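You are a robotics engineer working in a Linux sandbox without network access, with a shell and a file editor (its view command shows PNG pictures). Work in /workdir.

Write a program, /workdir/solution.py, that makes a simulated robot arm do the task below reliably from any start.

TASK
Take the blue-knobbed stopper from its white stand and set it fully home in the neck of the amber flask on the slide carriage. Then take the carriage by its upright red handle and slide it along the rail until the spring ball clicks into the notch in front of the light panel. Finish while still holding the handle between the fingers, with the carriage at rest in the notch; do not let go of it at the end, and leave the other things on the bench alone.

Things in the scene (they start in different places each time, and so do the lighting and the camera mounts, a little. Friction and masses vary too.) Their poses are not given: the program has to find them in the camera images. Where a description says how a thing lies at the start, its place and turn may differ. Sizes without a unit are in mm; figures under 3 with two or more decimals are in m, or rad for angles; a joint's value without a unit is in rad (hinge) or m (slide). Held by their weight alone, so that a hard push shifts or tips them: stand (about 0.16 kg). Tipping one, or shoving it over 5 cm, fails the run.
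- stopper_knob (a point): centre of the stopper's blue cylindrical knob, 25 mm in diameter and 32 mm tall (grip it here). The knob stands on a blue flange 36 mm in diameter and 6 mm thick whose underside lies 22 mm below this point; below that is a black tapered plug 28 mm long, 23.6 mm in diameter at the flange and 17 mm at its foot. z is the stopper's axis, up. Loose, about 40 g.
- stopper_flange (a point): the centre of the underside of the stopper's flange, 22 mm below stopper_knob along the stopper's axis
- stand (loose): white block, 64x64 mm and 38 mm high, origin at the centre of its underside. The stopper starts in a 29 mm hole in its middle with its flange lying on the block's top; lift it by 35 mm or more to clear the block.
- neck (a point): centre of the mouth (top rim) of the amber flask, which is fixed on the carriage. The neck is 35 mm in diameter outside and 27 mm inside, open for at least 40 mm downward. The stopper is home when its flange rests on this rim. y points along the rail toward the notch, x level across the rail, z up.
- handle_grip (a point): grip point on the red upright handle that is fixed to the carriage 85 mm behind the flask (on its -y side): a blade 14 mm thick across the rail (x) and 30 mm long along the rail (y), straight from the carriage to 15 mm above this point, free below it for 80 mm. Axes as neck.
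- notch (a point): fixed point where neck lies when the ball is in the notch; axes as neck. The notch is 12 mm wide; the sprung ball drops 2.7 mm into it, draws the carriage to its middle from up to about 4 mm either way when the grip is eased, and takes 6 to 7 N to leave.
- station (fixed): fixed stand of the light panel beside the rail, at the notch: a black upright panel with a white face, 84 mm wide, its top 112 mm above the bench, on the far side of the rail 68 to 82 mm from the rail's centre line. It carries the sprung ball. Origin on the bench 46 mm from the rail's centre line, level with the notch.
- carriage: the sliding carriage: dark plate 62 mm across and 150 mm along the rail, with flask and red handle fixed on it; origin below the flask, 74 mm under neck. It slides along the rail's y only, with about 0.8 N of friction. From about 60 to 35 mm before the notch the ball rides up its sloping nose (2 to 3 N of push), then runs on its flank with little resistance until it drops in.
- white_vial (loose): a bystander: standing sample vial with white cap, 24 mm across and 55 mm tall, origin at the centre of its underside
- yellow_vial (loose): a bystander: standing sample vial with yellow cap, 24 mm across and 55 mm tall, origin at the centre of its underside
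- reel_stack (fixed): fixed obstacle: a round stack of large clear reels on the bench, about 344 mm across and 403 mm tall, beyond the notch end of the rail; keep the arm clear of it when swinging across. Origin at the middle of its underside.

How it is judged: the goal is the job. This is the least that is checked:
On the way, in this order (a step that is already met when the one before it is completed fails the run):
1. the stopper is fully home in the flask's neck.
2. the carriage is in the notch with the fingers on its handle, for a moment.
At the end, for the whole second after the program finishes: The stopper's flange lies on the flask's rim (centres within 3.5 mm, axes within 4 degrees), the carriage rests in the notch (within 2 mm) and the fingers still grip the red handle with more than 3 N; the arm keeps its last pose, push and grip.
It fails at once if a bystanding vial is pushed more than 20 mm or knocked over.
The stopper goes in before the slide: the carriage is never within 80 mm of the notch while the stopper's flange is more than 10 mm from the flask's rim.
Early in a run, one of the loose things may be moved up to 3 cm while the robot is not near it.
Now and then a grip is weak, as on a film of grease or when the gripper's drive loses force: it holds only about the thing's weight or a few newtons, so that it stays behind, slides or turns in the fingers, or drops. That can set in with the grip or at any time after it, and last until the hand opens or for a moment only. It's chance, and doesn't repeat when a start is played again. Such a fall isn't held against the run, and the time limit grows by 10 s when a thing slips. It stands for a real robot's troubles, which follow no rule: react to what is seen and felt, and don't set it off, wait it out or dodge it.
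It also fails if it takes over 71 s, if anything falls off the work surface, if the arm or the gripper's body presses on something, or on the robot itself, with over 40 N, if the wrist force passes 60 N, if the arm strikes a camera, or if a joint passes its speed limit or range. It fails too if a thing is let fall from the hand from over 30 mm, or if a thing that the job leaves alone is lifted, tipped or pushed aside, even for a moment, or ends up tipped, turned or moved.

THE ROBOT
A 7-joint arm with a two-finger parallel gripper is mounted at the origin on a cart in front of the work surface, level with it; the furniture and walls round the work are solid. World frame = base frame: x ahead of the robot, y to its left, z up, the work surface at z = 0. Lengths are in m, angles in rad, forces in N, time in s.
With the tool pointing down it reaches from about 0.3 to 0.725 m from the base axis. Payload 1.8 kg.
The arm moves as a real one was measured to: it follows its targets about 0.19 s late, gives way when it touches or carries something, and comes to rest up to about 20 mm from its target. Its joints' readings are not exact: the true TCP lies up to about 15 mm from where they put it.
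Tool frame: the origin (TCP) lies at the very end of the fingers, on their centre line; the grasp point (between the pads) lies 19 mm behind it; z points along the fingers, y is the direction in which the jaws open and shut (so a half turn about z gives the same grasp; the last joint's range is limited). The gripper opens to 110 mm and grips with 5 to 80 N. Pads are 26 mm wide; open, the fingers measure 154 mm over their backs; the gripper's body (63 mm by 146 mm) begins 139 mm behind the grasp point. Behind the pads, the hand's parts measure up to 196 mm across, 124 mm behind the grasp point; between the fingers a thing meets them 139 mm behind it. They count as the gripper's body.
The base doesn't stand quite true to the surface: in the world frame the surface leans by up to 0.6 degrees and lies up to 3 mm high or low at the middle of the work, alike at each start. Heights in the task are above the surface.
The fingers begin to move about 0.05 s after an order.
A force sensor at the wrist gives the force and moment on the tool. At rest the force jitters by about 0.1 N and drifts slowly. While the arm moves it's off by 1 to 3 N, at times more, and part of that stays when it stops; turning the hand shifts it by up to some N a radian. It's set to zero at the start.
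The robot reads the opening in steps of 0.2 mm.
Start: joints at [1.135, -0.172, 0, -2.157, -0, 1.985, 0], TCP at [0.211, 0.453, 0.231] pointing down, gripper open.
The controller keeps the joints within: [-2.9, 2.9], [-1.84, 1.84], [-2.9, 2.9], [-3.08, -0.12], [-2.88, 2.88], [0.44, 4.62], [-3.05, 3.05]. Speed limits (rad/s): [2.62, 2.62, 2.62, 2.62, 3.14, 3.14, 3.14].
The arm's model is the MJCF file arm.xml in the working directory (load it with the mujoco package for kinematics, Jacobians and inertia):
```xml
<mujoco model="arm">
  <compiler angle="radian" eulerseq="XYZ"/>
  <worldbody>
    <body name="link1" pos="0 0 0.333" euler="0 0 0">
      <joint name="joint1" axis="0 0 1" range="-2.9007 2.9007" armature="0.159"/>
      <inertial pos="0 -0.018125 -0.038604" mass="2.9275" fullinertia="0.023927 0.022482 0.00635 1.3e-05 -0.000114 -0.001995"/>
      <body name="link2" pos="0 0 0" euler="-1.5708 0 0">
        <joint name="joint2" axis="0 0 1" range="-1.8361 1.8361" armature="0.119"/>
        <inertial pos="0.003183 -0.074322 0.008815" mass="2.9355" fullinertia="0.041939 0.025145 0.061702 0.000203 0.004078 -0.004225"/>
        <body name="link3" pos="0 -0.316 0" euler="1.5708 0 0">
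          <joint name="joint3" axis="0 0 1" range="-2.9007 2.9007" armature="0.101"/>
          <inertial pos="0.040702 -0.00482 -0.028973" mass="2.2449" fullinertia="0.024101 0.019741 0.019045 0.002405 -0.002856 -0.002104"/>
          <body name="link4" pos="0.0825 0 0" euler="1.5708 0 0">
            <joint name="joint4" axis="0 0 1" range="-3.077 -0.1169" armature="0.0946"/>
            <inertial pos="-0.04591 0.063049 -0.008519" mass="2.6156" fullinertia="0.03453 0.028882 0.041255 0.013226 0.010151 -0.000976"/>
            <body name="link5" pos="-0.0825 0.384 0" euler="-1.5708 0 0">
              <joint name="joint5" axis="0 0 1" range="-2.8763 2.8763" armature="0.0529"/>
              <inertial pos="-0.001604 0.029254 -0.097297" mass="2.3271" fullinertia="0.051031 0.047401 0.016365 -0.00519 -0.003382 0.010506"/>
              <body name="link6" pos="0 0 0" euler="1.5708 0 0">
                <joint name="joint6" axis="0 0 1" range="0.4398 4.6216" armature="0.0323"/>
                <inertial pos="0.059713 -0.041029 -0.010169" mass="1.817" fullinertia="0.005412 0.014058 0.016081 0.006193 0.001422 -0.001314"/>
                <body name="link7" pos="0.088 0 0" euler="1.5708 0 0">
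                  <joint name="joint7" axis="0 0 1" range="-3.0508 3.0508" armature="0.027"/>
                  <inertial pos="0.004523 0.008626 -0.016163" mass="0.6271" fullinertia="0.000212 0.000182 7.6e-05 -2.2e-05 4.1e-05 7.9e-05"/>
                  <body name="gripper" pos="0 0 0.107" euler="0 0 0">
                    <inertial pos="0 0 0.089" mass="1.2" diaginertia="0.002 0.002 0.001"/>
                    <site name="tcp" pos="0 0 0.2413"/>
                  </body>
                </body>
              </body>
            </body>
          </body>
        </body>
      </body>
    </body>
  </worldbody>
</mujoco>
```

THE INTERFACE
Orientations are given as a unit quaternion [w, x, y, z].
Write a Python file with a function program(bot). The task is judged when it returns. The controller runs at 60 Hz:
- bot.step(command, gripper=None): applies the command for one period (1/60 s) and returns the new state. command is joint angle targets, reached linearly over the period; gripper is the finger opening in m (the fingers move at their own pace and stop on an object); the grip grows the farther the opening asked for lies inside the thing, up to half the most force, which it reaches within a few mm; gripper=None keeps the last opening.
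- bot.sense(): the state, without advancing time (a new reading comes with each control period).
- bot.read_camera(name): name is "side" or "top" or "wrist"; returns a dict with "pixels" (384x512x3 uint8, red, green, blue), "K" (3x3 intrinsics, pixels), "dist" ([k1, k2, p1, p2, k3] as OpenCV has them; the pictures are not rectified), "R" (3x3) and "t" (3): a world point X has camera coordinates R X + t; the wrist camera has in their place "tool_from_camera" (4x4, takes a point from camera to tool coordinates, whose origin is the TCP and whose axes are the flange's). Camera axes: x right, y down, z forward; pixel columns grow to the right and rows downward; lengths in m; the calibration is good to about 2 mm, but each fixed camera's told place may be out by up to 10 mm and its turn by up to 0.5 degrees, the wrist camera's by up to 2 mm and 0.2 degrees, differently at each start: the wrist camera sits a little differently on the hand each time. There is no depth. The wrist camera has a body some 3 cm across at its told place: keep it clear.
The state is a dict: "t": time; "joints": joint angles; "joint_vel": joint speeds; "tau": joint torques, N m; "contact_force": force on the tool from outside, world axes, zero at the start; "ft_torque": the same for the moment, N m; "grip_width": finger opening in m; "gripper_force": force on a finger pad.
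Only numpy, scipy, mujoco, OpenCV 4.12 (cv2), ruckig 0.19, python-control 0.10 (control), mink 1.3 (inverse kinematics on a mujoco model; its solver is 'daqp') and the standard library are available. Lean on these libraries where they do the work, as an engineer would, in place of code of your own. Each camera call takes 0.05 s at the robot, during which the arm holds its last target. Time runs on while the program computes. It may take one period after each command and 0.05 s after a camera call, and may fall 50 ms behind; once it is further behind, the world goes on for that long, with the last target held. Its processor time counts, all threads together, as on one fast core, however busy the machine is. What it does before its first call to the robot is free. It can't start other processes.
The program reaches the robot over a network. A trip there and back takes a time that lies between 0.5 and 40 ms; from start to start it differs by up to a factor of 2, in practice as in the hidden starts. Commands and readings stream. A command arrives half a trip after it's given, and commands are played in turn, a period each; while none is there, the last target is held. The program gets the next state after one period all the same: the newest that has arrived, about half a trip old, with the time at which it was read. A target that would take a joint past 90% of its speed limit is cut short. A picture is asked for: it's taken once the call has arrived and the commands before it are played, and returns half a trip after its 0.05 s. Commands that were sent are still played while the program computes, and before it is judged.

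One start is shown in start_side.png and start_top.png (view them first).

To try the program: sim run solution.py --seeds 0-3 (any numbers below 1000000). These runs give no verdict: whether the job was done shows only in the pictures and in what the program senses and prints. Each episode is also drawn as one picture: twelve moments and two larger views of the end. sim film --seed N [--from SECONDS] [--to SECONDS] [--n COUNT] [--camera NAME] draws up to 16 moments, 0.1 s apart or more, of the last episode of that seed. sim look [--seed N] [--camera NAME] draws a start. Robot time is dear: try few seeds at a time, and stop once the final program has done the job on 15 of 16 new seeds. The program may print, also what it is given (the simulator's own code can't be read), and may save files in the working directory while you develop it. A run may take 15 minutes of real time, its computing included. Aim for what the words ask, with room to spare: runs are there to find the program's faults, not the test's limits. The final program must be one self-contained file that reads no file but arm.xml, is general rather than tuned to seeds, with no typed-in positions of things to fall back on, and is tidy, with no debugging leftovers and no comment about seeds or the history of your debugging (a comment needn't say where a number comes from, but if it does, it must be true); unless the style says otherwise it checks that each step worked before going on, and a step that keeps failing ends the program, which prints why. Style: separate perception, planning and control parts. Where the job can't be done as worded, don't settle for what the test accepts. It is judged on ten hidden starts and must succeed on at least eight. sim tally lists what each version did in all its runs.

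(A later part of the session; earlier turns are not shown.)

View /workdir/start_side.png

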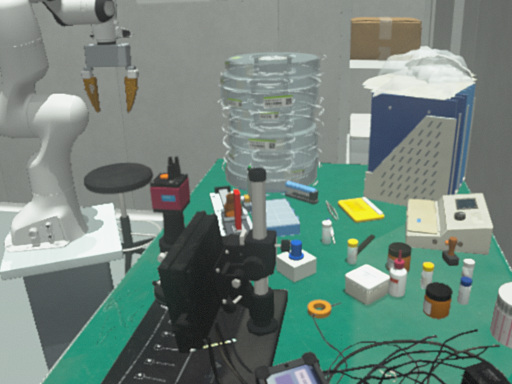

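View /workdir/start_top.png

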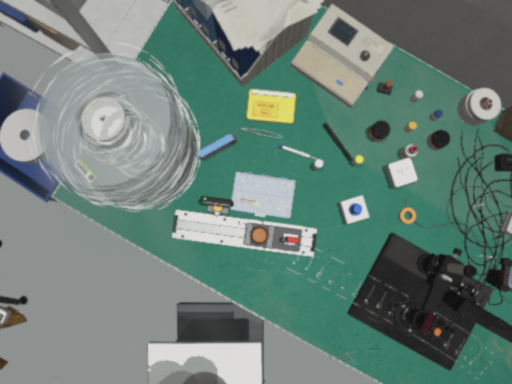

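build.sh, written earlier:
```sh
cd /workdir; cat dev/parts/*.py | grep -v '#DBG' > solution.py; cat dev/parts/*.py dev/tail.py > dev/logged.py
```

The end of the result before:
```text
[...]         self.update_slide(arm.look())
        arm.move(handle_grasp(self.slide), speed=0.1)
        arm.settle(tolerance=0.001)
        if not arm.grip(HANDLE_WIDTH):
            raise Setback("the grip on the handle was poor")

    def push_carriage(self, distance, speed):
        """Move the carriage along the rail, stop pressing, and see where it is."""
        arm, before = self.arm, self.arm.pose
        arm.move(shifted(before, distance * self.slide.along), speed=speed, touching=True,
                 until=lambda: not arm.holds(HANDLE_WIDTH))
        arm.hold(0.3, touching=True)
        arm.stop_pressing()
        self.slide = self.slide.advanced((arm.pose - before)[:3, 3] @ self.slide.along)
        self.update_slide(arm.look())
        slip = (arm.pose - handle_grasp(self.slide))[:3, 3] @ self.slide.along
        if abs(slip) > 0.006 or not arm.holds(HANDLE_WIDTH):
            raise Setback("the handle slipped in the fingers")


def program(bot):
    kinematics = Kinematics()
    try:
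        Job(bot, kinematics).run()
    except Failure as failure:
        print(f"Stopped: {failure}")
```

```bash
cd /workdir; python - <<'E'
import sys;sys.path.insert(0,'/workdir/dev');from ed import sub
sub('1_perception.py',("def box(xs, ys, zs):\n","def box(xs, ys, zs):\n    \"\"\"All combinations of these coordinates: a box's corners, or a grid.\"\"\"\n"),("-0.061])     #","-0.061])      #"),
("self.kinematics.tool_pose(self.readings + offsets)","self.kinematics.tool_pose(self.readings + offsets)"))
sub('2_planning.py',("    return Path(lambda share: pose_of(curve(share), turn(share * rotation) @ start[:3, :3]), length, speed, acceleration)","    return Path(lambda share: pose_of(curve(share), turn(share * rotation) @ start[:3, :3]),\n                length, speed, acceleration)"),
("TIP_CLEARANCE = 0.008       #","TIP_CLEARANCE = 0.008               #"),("SWING_RADIUS = 0.36         #","SWING_RADIUS = 0.36                 #"),("np.radians(52)  #","np.radians(52)          #"))
sub('3_control.py',('''The constants were fitted to
    logged moves; an integrator takes up what they miss.''','''The spring, damper, friction and
    delay figures match measured moves; feedback on the joint readings takes up what they miss.'''),("self.lean","self.friction_sign"))
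sub('4_arm.py',('''        for self.opening in np.linspace(self.opening, opening, steps + 1)[1:]:
''','''        for value in np.linspace(self.opening, opening, steps + 1)[1:]:
            self.opening = value
'''),('''            picture = {**picture, "tool_from_camera": shifted(np.asarray(picture["tool_from_camera"]), self.mount_correction)}
''','''            mount = shifted(np.asarray(picture["tool_from_camera"]), self.mount_correction)
            picture = {**picture, "tool_from_camera": mount}
'''),('''    def centre_wrist_camera(self):
''','''    def centre_wrist_camera(self):
        """Correct the camera's told place sideways, so that the jaws close evenly on what it sees."""
'''))
sub('5_task.py',("        return self.arm.spans(self.grasp.width)\n","        return self.arm.spans(self.grasp.width) or self.arm.state[\"gripper_force\"] > 2.0\n"),
("        return RescuePlanner(BenchMap(self.top_view), self.slide, self.stand, self.arm.kinematics, self.arm.servo.reference)","        arm = self.arm\n        return RescuePlanner(BenchMap(self.top_view), self.slide, self.stand, arm.kinematics, arm.servo.reference)"),
("self.heading = 0.0          # of the hand about the neck, for the insertion","self.heading = None         # of the hand about the neck, once an insertion is planned"),
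("            self.fetch_stopper()\n","            self.fetch_stopper()\n        if self.heading is None:\n            raise Failure(\"the stopper couldn't be laid down, and can't be inserted as it's held\")\n"),
("        tilt = tilt_of(self.stopper)\n","        tilt, self.heading = tilt_of(self.stopper), None\n"),
("max(self.tool_for_gap(CARRY_GAP)[2, 3], arm.aim[2, 3])","max(tool_for_gap(self.slide, self.held, 0.0, CARRY_GAP)[2, 3], arm.aim[2, 3])"),
('''        self.say(f"  seat {flange*1e3} {np.degrees(in_neck[:2,2])}") #DBG
        return np.hypot(*flange[:2]) < 0.003 and abs(flange[2]) < 0.0045 and tilt_of(in_neck) < 0.06
''','''        aside, above, tilt = np.hypot(*flange[:2]), flange[2], tilt_of(in_neck)
        self.say(f"the flange is {1000 * aside:.1f} mm beside and {1000 * above:.1f} mm above the rim's centre, "
                 f"tilted {np.degrees(tilt):.1f} degrees")
        return aside < 0.003 and abs(above) < 0.0045 and tilt < 0.06
'''),
('''        self.say(f"  end force {arm.force} w {self.arm.state['grip_width']*1e3:.1f} f {self.arm.state['gripper_force']:.1f}") #DBG
        if abs(self.slide.travel) > 0.0013:
            raise Setback(f"the carriage rests {1000 * self.slide.travel:.1f} mm from the notch")
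''','''        self.say(f"the carriage rests {1000 * abs(self.slide.travel):.1f} mm from the notch, "
                 f"gripped with {arm.state['gripper_force']:.0f} N")
        if abs(self.slide.travel) > 0.0013:
            raise Setback("the carriage isn't in the notch")
'''))
E
sh dev/build.sh; awk 'length>120' solution.py; grep -c DBG solution.py; python -m pyflakes solution.py 2>&1 | head; cat dev/logged.py dev/drop.py > dev/dropped.py; sim run dev/dropped.py --seeds 101-104 | grep -v " cal "
```

```text
0
seed 101: ran (61.53 s, 0.81 s of it while the program computed)
  peaks (forces smoothed over 0.04 s; joint_speed as a share of its limit): {'wrist_N': 6.6, 'joint_speed': 0.65}
  printed:
    [  0.0 s]   mount [0.    0.623 0.   ]
    [  0.0 s] finding the things: done
    [  4.9 s] surveying the slide: done
    [  6.5 s]   stopper [ 496.557 -398.663   60.13 ] change [-0.429 -2.699  1.   ] [-0.007  0.103 -0.   ]
    [  8.9 s]   held [ 0.14  -0.212 -7.87 ] [0.293 0.009] w 21.6 f 40.0
    [  9.6 s]   held [-0.235 -0.197 -7.052] [-0.841  0.039] w 21.6 f 40.0
    INJECT drop 11.3667 0.08849933652417066
    [ 12.1 s] seating the stopper: the stopper fell from the fingers
    [ 15.8 s]   found [ 525.2   -179.092   48.777] axis [ 0.177  0.962 -0.21 ] tilt 102.1
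    [ 15.8 s] the flange is 89.0 mm beside and -42.7 mm above the rim's centre, tilted 102.0 degrees
    [ 15.8 s]   knob rest [ 0.325 -0.339  0.014] [-0.985  0.    -0.174]
    [ 17.9 s]   stopper [ 524.877 -178.811   48.752] change [-0.323  0.281 -0.025] [-2.993  0.593  0.189]
    [ 20.3 s]   held [-2.866 -0.181 -6.624] [56.875  0.003] w 21.8 f 40.0
    [ 20.9 s]   held [-2.816 -0.245 -6.767] [56.873 -0.008] w 21.8 f 40.0
    [ 29.6 s] the stopper is laid down for a better grip
    [ 29.6 s]   heading -90
    [ 34.1 s]   stopper [ 322.502 -338.021   14.007] change [-1.997  1.571 -3.462] [-0.097  0.891  0.55 ]
    [ 36.5 s]   held [ 2.001 -0.169  1.005] [-44.486  -0.004] w 20.9 f 40.0
    [ 37.2 s]   held [ 1.907 -0.156  1.346] [-44.282   0.017] w 20.7 f 40.0
    [ 42.9 s]   held [ 1.974 -0.167  1.922] [-44.724   0.02 ] w 20.7 f 40.0
    [ 45.7 s]   inserted [-0.008 -0.143  1.816] [ 0.165 -0.24   0.808]
    [ 51.3 s]   neck moved [ 1.733 -1.31  -1.483] travel 152.03
    [ 51.3 s] the flange is 1.1 mm beside and 0.4 mm above the rim's centre, tilted 0.4 degrees
    [ 51.3 s] seating the stopper: done
    [ 52.1 s]   neck moved [ 0.112 -0.122 -0.342] travel 152.24
    [ 57.0 s]   neck moved [ 0.167  0.139 -0.432] travel 26.09
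    [ 57.0 s]   slip -0.1 force [-2.977 -0.977  1.069]
    [ 59.7 s]   neck moved [-0.096  0.013 -0.27 ] travel -0.31
    [ 59.7 s]   slip -0.1 force [-1.086 -1.563  1.154]
    [ 60.0 s]   neck moved [0.001 0.003 0.013] travel -0.32
    [ 60.0 s] the carriage rests 0.3 mm from the notch, gripped with 40 N
    [ 60.0 s] sliding the carriage: done
    /workdir/dev/logs/225760475.pkl misfits [0.29, 0.3, 0.31, 0.2, 0.15, 0.25, 1.05, 1.4, 0.28, 0.28, 1.29, 0.54, 0.53, 0.79, 0.27, 0.27]
seed 102: ran (31.95 s, 0.99 s of it while the program computed)
  peaks (forces smoothed over 0.04 s; joint_speed as a share of its limit): {'wrist_N': 3.93, 'joint_speed': 0.61}
  printed:
    [  0.0 s]   mount [0.    0.866 0.   ]
    [  0.0 s] finding the things: done
    [  5.0 s] surveying the slide: done
    [  6.9 s]   stopper [ 506.38  -442.844   58.585] change [-1.764 -2.977 -0.189] [-0.058  0.099 -0.   ]
    [  9.3 s]   held [-0.351 -0.228 -8.423] [0.226 0.035] w 21.8 f 40.0
    [ 10.0 s]   held [-0.375 -0.105 -7.92 ] [-0.696 -0.034] w 21.8 f 40.0
    INJECT drop 11.625 0.031663319918707446
    [ 12.4 s] seating the stopper: the stopper fell from the fingers
    [ 16.2 s]   found [ 537.218 -261.062   13.546] axis [ 0.14   0.977 -0.161] tilt 99.3
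    [ 16.2 s] the flange is 178.2 mm beside and -79.0 mm above the rim's centre, tilted 99.2 degrees
    [ 16.2 s]   knob rest [ 0.497 -0.341  0.014] [ 0.91   0.377 -0.174]
    [ 18.6 s]   stopper [ 536.246 -263.301    7.977] change [-0.972 -2.239 -5.569] [-2.256  0.333  0.052]
    [ 21.1 s]   held [-9.633 -0.301  3.834] [55.429  0.051] w 21.8 f 40.0
    [ 21.8 s]   held [-6.526 -1.079  3.418] [57.287  0.007] w 21.8 f 40.0
    [ 29.9 s] the stopper is laid down for a better grip
    [ 29.9 s]   heading -90
    Stopped: the arm can't reach the pose it needs
    /workdir/dev/logs/225663204.pkl misfits [0.22, 0.3, 0.29, 0.17, 0.17, 0.18, 1.02, 1.28, 0.17, 0.17, 1.15, 0.5, 0.5, 0.83, 0.17, 0.17]
seed 103: ran (70.94 s, 1.46 s of it while the program computed)
  peaks (forces smoothed over 0.04 s; joint_speed as a share of its limit): {'wrist_N': 7.17, 'joint_speed': 0.68}
  printed:
    [  0.0 s]   mount [ 0.    -0.104  0.   ]
    [  0.0 s] finding the things: done
    [  4.9 s] surveying the slide: done
    [  6.9 s]   stopper [ 513.136 -421.78    61.146] change [-1.152 -1.944  2.488] [ 0.057  0.021 -0.   ]
    [  9.4 s]   held [-0.304 -0.129 -8.421] [0.471 0.034] w 21.6 f 40.0
    [ 10.0 s]   held [-0.175 -0.127 -8.673] [0.1   0.002] w 21.6 f 40.0
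    INJECT drop 12.1917 0.20968373049128292
    [ 13.1 s] seating the stopper: the stopper fell from the fingers
    [ 16.9 s]   found [ 503.972 -136.749   41.879] axis [-0.835  0.543 -0.091] tilt 95.2
    [ 16.9 s] the flange is 77.0 mm beside and -51.6 mm above the rim's centre, tilted 95.1 degrees
    [ 16.9 s]   knob rest [ 0.344 -0.237  0.014] [ 0.     0.985 -0.174]
    [ 21.1 s]   stopper [ 502.702 -134.023   44.799] change [-1.27   2.726  2.92 ] [ 7.379 12.298  5.611]
    [ 24.6 s]   held: no fit
    [ 25.3 s]   held: no fit
    [ 26.4 s] seating the stopper: the grip on the stopper was poor
    [ 32.0 s]   found [ 505.51  -136.647   44.215] axis [-0.811  0.488 -0.321] tilt 108.7
    [ 32.0 s] the flange is 78.3 mm beside and -44.2 mm above the rim's centre, tilted 108.6 degrees
    [ 32.0 s]   knob rest [ 0.326 -0.277  0.014] [-0.91  -0.377 -0.174]
    [ 35.7 s]   stopper [ 504.03  -134.187   43.933] change [-1.48   2.46  -0.282] [-0.34  -0.241  0.491]
    [ 39.1 s]   held [-1.77  -1.208  3.129] [-55.925  -0.018] w 21.4 f 40.0
    [ 39.8 s]   held [-1.653 -1.207  3.154] [-55.932  -0.018] w 21.4 f 40.0
    [ 48.1 s] the stopper is laid down for a better grip
    [ 48.1 s]   heading 15
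    [ 51.0 s]   stopper [ 333.381 -278.708   15.029] change [ 3.154 -0.284  4.428] [-0.338  0.096  1.564]
    [ 53.4 s]   held [ 1.547 -0.106  2.332] [-44.354   0.016] w 20.7 f 40.0
    [ 54.1 s]   held [ 1.507 -0.114  2.514] [-43.989   0.064] w 20.7 f 40.0
    [ 59.2 s]   held [ 1.675 -0.094  2.347] [-44.489   0.021] w 20.7 f 40.0
    [ 62.0 s]   inserted [ 0.88  -1.127  1.624] [-2.332  1.591  2.796]
    [ 66.8 s]   neck moved [-0.396 -0.159 -1.057] travel 127.48
    [ 66.8 s] the flange is 1.8 mm beside and 1.6 mm above the rim's centre, tilted 1.0 degrees
    [ 66.8 s] seating the stopper: done
    [ 67.5 s]   neck moved [-0.099 -0.154 -0.414] travel 127.52
    Traceback (most recent call last):
      File "/workdir/dev/dropped.py", line 1366, in program
        try: _program(b)
             ~~~~~~~~^^^
      File "/workdir/dev/dropped.py", line 1339, in program
        Job(bot, kinematics).run()
        ~~~~~~~~~~~~~~~~~~~~~~~~^^
      File "/workdir/dev/dropped.py", line 1006, in run
        self.attempt("sliding the carriage", self.slide_to_notch, tries=5)
        ~~~~~~~~~~~~^^^^^^^^^^^^^^^^^^^^^^^^^^^^^^^^^^^^^^^^^^^^^^^^^^^^^^
      File "/workdir/dev/dropped.py", line 1014, in attempt
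        step()
        ~~~~^^
      File "/workdir/dev/dropped.py", line 1294, in slide_to_notch
        self.take_handle()
        ~~~~~~~~~~~~~~~~^^
      File "/workdir/dev/dropped.py", line 1318, in take_handle
        if not arm.grip(HANDLE_WIDTH):
               ~~~~~~~~^^^^^^^^^^^^^^
      File "/workdir/dev/dropped.py", line 955, in grip
        self.set_fingers(width - self.SQUEEZE, touching=True, speed=0.045)
        ~~~~~~~~~~~~~~~~^^^^^^^^^^^^^^^^^^^^^^^^^^^^^^^^^^^^^^^^^^^^^^^^^^
      File "/workdir/dev/dropped.py", line 951, in set_fingers
        self.hold(wait, touching)
        ~~~~~~~~~^^^^^^^^^^^^^^^^
      File "/workdir/dev/dropped.py", line 931, in hold
        self.servo.step(self.servo.reference, self.opening, touching)
        ~~~~~~~~~~~~~~~^^^^^^^^^^^^^^^^^^^^^^^^^^^^^^^^^^^^^^^^^^^^^^
      File "/workdir/dev/dropped.py", line 1360, in step
        _step(s, *a, **k); refs.append((s.history[0].copy(), s.joints, s.integral.copy()))
        ~~~~~^^^^^^^^^^^^
      File "/workdir/dev/dropped.py", line 851, in step
        self.state = self.bot.step(target - self.kinematics.reading_offsets, gripper)
                     ~~~~~~~~~~~~~^^^^^^^^^^^^^^^^^^^^^^^^^^^^^^^^^^^^^^^^^^^^^^^^^^^
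      File "/workdir/dev/dropped.py", line 1351, in step
        if bot.sense()['t'] > 69.5: raise RuntimeError('dev time limit')
                                    ^^^^^^^^^^^^^^^^^^^^^^^^^^^^^^^^^^^^
    RuntimeError: dev time limit
    /workdir/dev/logs/225773126.pkl misfits [0.33, 0.34, 0.34, 0.17, 0.15, 0.21, 1.12, 0.64, 1.3, 0.43, 0.43, 1.15, 0.64, 0.86, 0.43, 0.43]
seed 104: ran (70.93 s, 1.21 s of it while the program computed)
  peaks (forces smoothed over 0.04 s; joint_speed as a share of its limit): {'wrist_N': 5.35, 'joint_speed': 0.64}
  printed:
    [  0.0 s]   mount [0.    1.351 0.   ]
    [  0.0 s] finding the things: done
    [  5.0 s] surveying the slide: done
    [  6.9 s]   stopper [ 517.868 -438.327   57.369] change [-0.759 -2.758 -1.661] [-0.052  0.05   0.   ]
    [  9.4 s]   held [-0.377 -0.157 -8.305] [0.172 0.014] w 21.6 f 40.0
    [ 10.0 s]   held [-0.441 -0.122 -7.856] [-0.317 -0.033] w 22.1 f 11.8
    [ 11.3 s] seating the stopper: the grip on the stopper was poor
    [ 15.6 s]   found [ 518.796 -438.239   58.742] axis [0.001 0.002 1.   ] tilt 0.1
    [ 15.6 s] the flange is 320.0 mm beside and -59.0 mm above the rim's centre, tilted 0.2 degrees
    [ 17.8 s]   stopper [ 518.347 -438.419   57.37 ] change [-0.449 -0.18  -1.372] [-0.039  0.056  0.   ]
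    [ 20.3 s]   held [-0.348 -0.13  -8.332] [0.131 0.013] w 19.9 f 40.0
    [ 21.0 s]   held [-0.369 -0.105 -8.08 ] [-0.262 -0.016] w 19.9 f 40.0
    INJECT drop 22.9917 0.1416777837735696
    [ 23.8 s] seating the stopper: the stopper fell from the fingers
    [ 27.4 s]   found [ 433.075 -348.798   11.08 ] axis [-0.818 -0.562  0.119] tilt 83.1
    [ 27.4 s] the flange is 207.3 mm beside and -87.4 mm above the rim's centre, tilted 83.2 degrees
    [ 27.4 s]   knob rest [ 0.313 -0.369  0.014] [ 0.985 -0.    -0.174]
    [ 30.9 s]   stopper [ 433.352 -346.342   14.625] change [0.277 2.455 3.544] [  7.286 -10.254   1.65 ]
    [ 33.7 s]   held [ 5.3   -0.063 -6.525] [-57.033  -0.124] w 19.0 f 40.0
    [ 34.4 s]   held [ 5.268 -0.023 -6.603] [-56.984  -0.149] w 19.0 f 40.0
    [ 43.4 s] the stopper is laid down for a better grip
    [ 43.4 s]   heading -90
    [ 46.6 s]   stopper [ 312.574 -367.504   14.234] change [-0.651  0.416 -2.617] [-0.036  0.137 -0.206]
    [ 49.0 s]   held [1.627 0.255 2.705] [-44.1    -0.109] w 16.7 f 40.0
    [ 49.7 s]   held [1.497 0.131 3.154] [-43.991  -0.1  ] w 16.7 f 40.0
    [ 54.7 s]   held [1.658 0.079 2.961] [-44.791  -0.07 ] w 16.7 f 40.0
    [ 57.5 s]   inserted [-0.282 -0.468  1.749] [ 0.089 -0.804  1.848]
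    [ 63.0 s]   neck moved [ 2.632 -2.225 -0.145] travel 160.19
    [ 63.0 s] the flange is 1.1 mm beside and 0.0 mm above the rim's centre, tilted 0.4 degrees
    [ 63.0 s] seating the stopper: done
    [ 63.8 s]   neck moved [ 0.07  -0.162 -0.075] travel 160.34
    [ 68.9 s]   neck moved [ 0.187  0.063 -0.817] travel 25.51
    [ 68.9 s]   slip -0.1 force [-2.373 -0.727  1.31 ]
    Traceback (most recent call last):
      File "/workdir/dev/dropped.py", line 1366, in program
        try: _program(b)
             ~~~~~~~~^^^
      File "/workdir/dev/dropped.py", line 1339, in program
        Job(bot, kinematics).run()
        ~~~~~~~~~~~~~~~~~~~~~~~~^^
      File "/workdir/dev/dropped.py", line 1006, in run
        self.attempt("sliding the carriage", self.slide_to_notch, tries=5)
        ~~~~~~~~~~~~^^^^^^^^^^^^^^^^^^^^^^^^^^^^^^^^^^^^^^^^^^^^^^^^^^^^^^
      File "/workdir/dev/dropped.py", line 1014, in attempt
        step()
        ~~~~^^
      File "/workdir/dev/dropped.py", line 1300, in slide_to_notch
        self.push_carriage(self.slide.travel + np.copysign(0.003, self.slide.travel), speed=0.015)
        ~~~~~~~~~~~~~~~~~~^^^^^^^^^^^^^^^^^^^^^^^^^^^^^^^^^^^^^^^^^^^^^^^^^^^^^^^^^^^^^^^^^^^^^^^^
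      File "/workdir/dev/dropped.py", line 1324, in push_carriage
        arm.move(shifted(before, distance * self.slide.along), speed=speed, touching=True,
        ~~~~~~~~^^^^^^^^^^^^^^^^^^^^^^^^^^^^^^^^^^^^^^^^^^^^^^^^^^^^^^^^^^^^^^^^^^^^^^^^^^
      File "/workdir/dev/dropped.py", line 889, in move
        return self.follow(path, self.joints_for, until, touching)
               ~~~~~~~~~~~^^^^^^^^^^^^^^^^^^^^^^^^^^^^^^^^^^^^^^^^
      File "/workdir/dev/dropped.py", line 904, in follow
        self.servo.step(to_joints(sample), self.opening, touching)
        ~~~~~~~~~~~~~~~^^^^^^^^^^^^^^^^^^^^^^^^^^^^^^^^^^^^^^^^^^^
      File "/workdir/dev/dropped.py", line 1360, in step
        _step(s, *a, **k); refs.append((s.history[0].copy(), s.joints, s.integral.copy()))
        ~~~~~^^^^^^^^^^^^
      File "/workdir/dev/dropped.py", line 851, in step
        self.state = self.bot.step(target - self.kinematics.reading_offsets, gripper)
                     ~~~~~~~~~~~~~^^^^^^^^^^^^^^^^^^^^^^^^^^^^^^^^^^^^^^^^^^^^^^^^^^^
      File "/workdir/dev/dropped.py", line 1351, in step
        if bot.sense()['t'] > 69.5: raise RuntimeError('dev time limit')
                                    ^^^^^^^^^^^^^^^^^^^^^^^^^^^^^^^^^^^^
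    RuntimeError: dev time limit
    /workdir/dev/logs/225775951.pkl misfits [0.28, 0.31, 0.34, 0.14, 0.14, 0.14, 0.16, 1.05, 0.87, 0.88, 1.01, 0.87, 0.86, 0.16, 0.16, 1.01]
seed 101 drawn, picture: /workdir/pics/film_30_101.png
seed 102 drawn, picture: /workdir/pics/film_30_102.png
seed 103 drawn, picture: /workdir/pics/film_30_103.png
seed 104 drawn, picture: /workdir/pics/film_30_104.png
4 run
```

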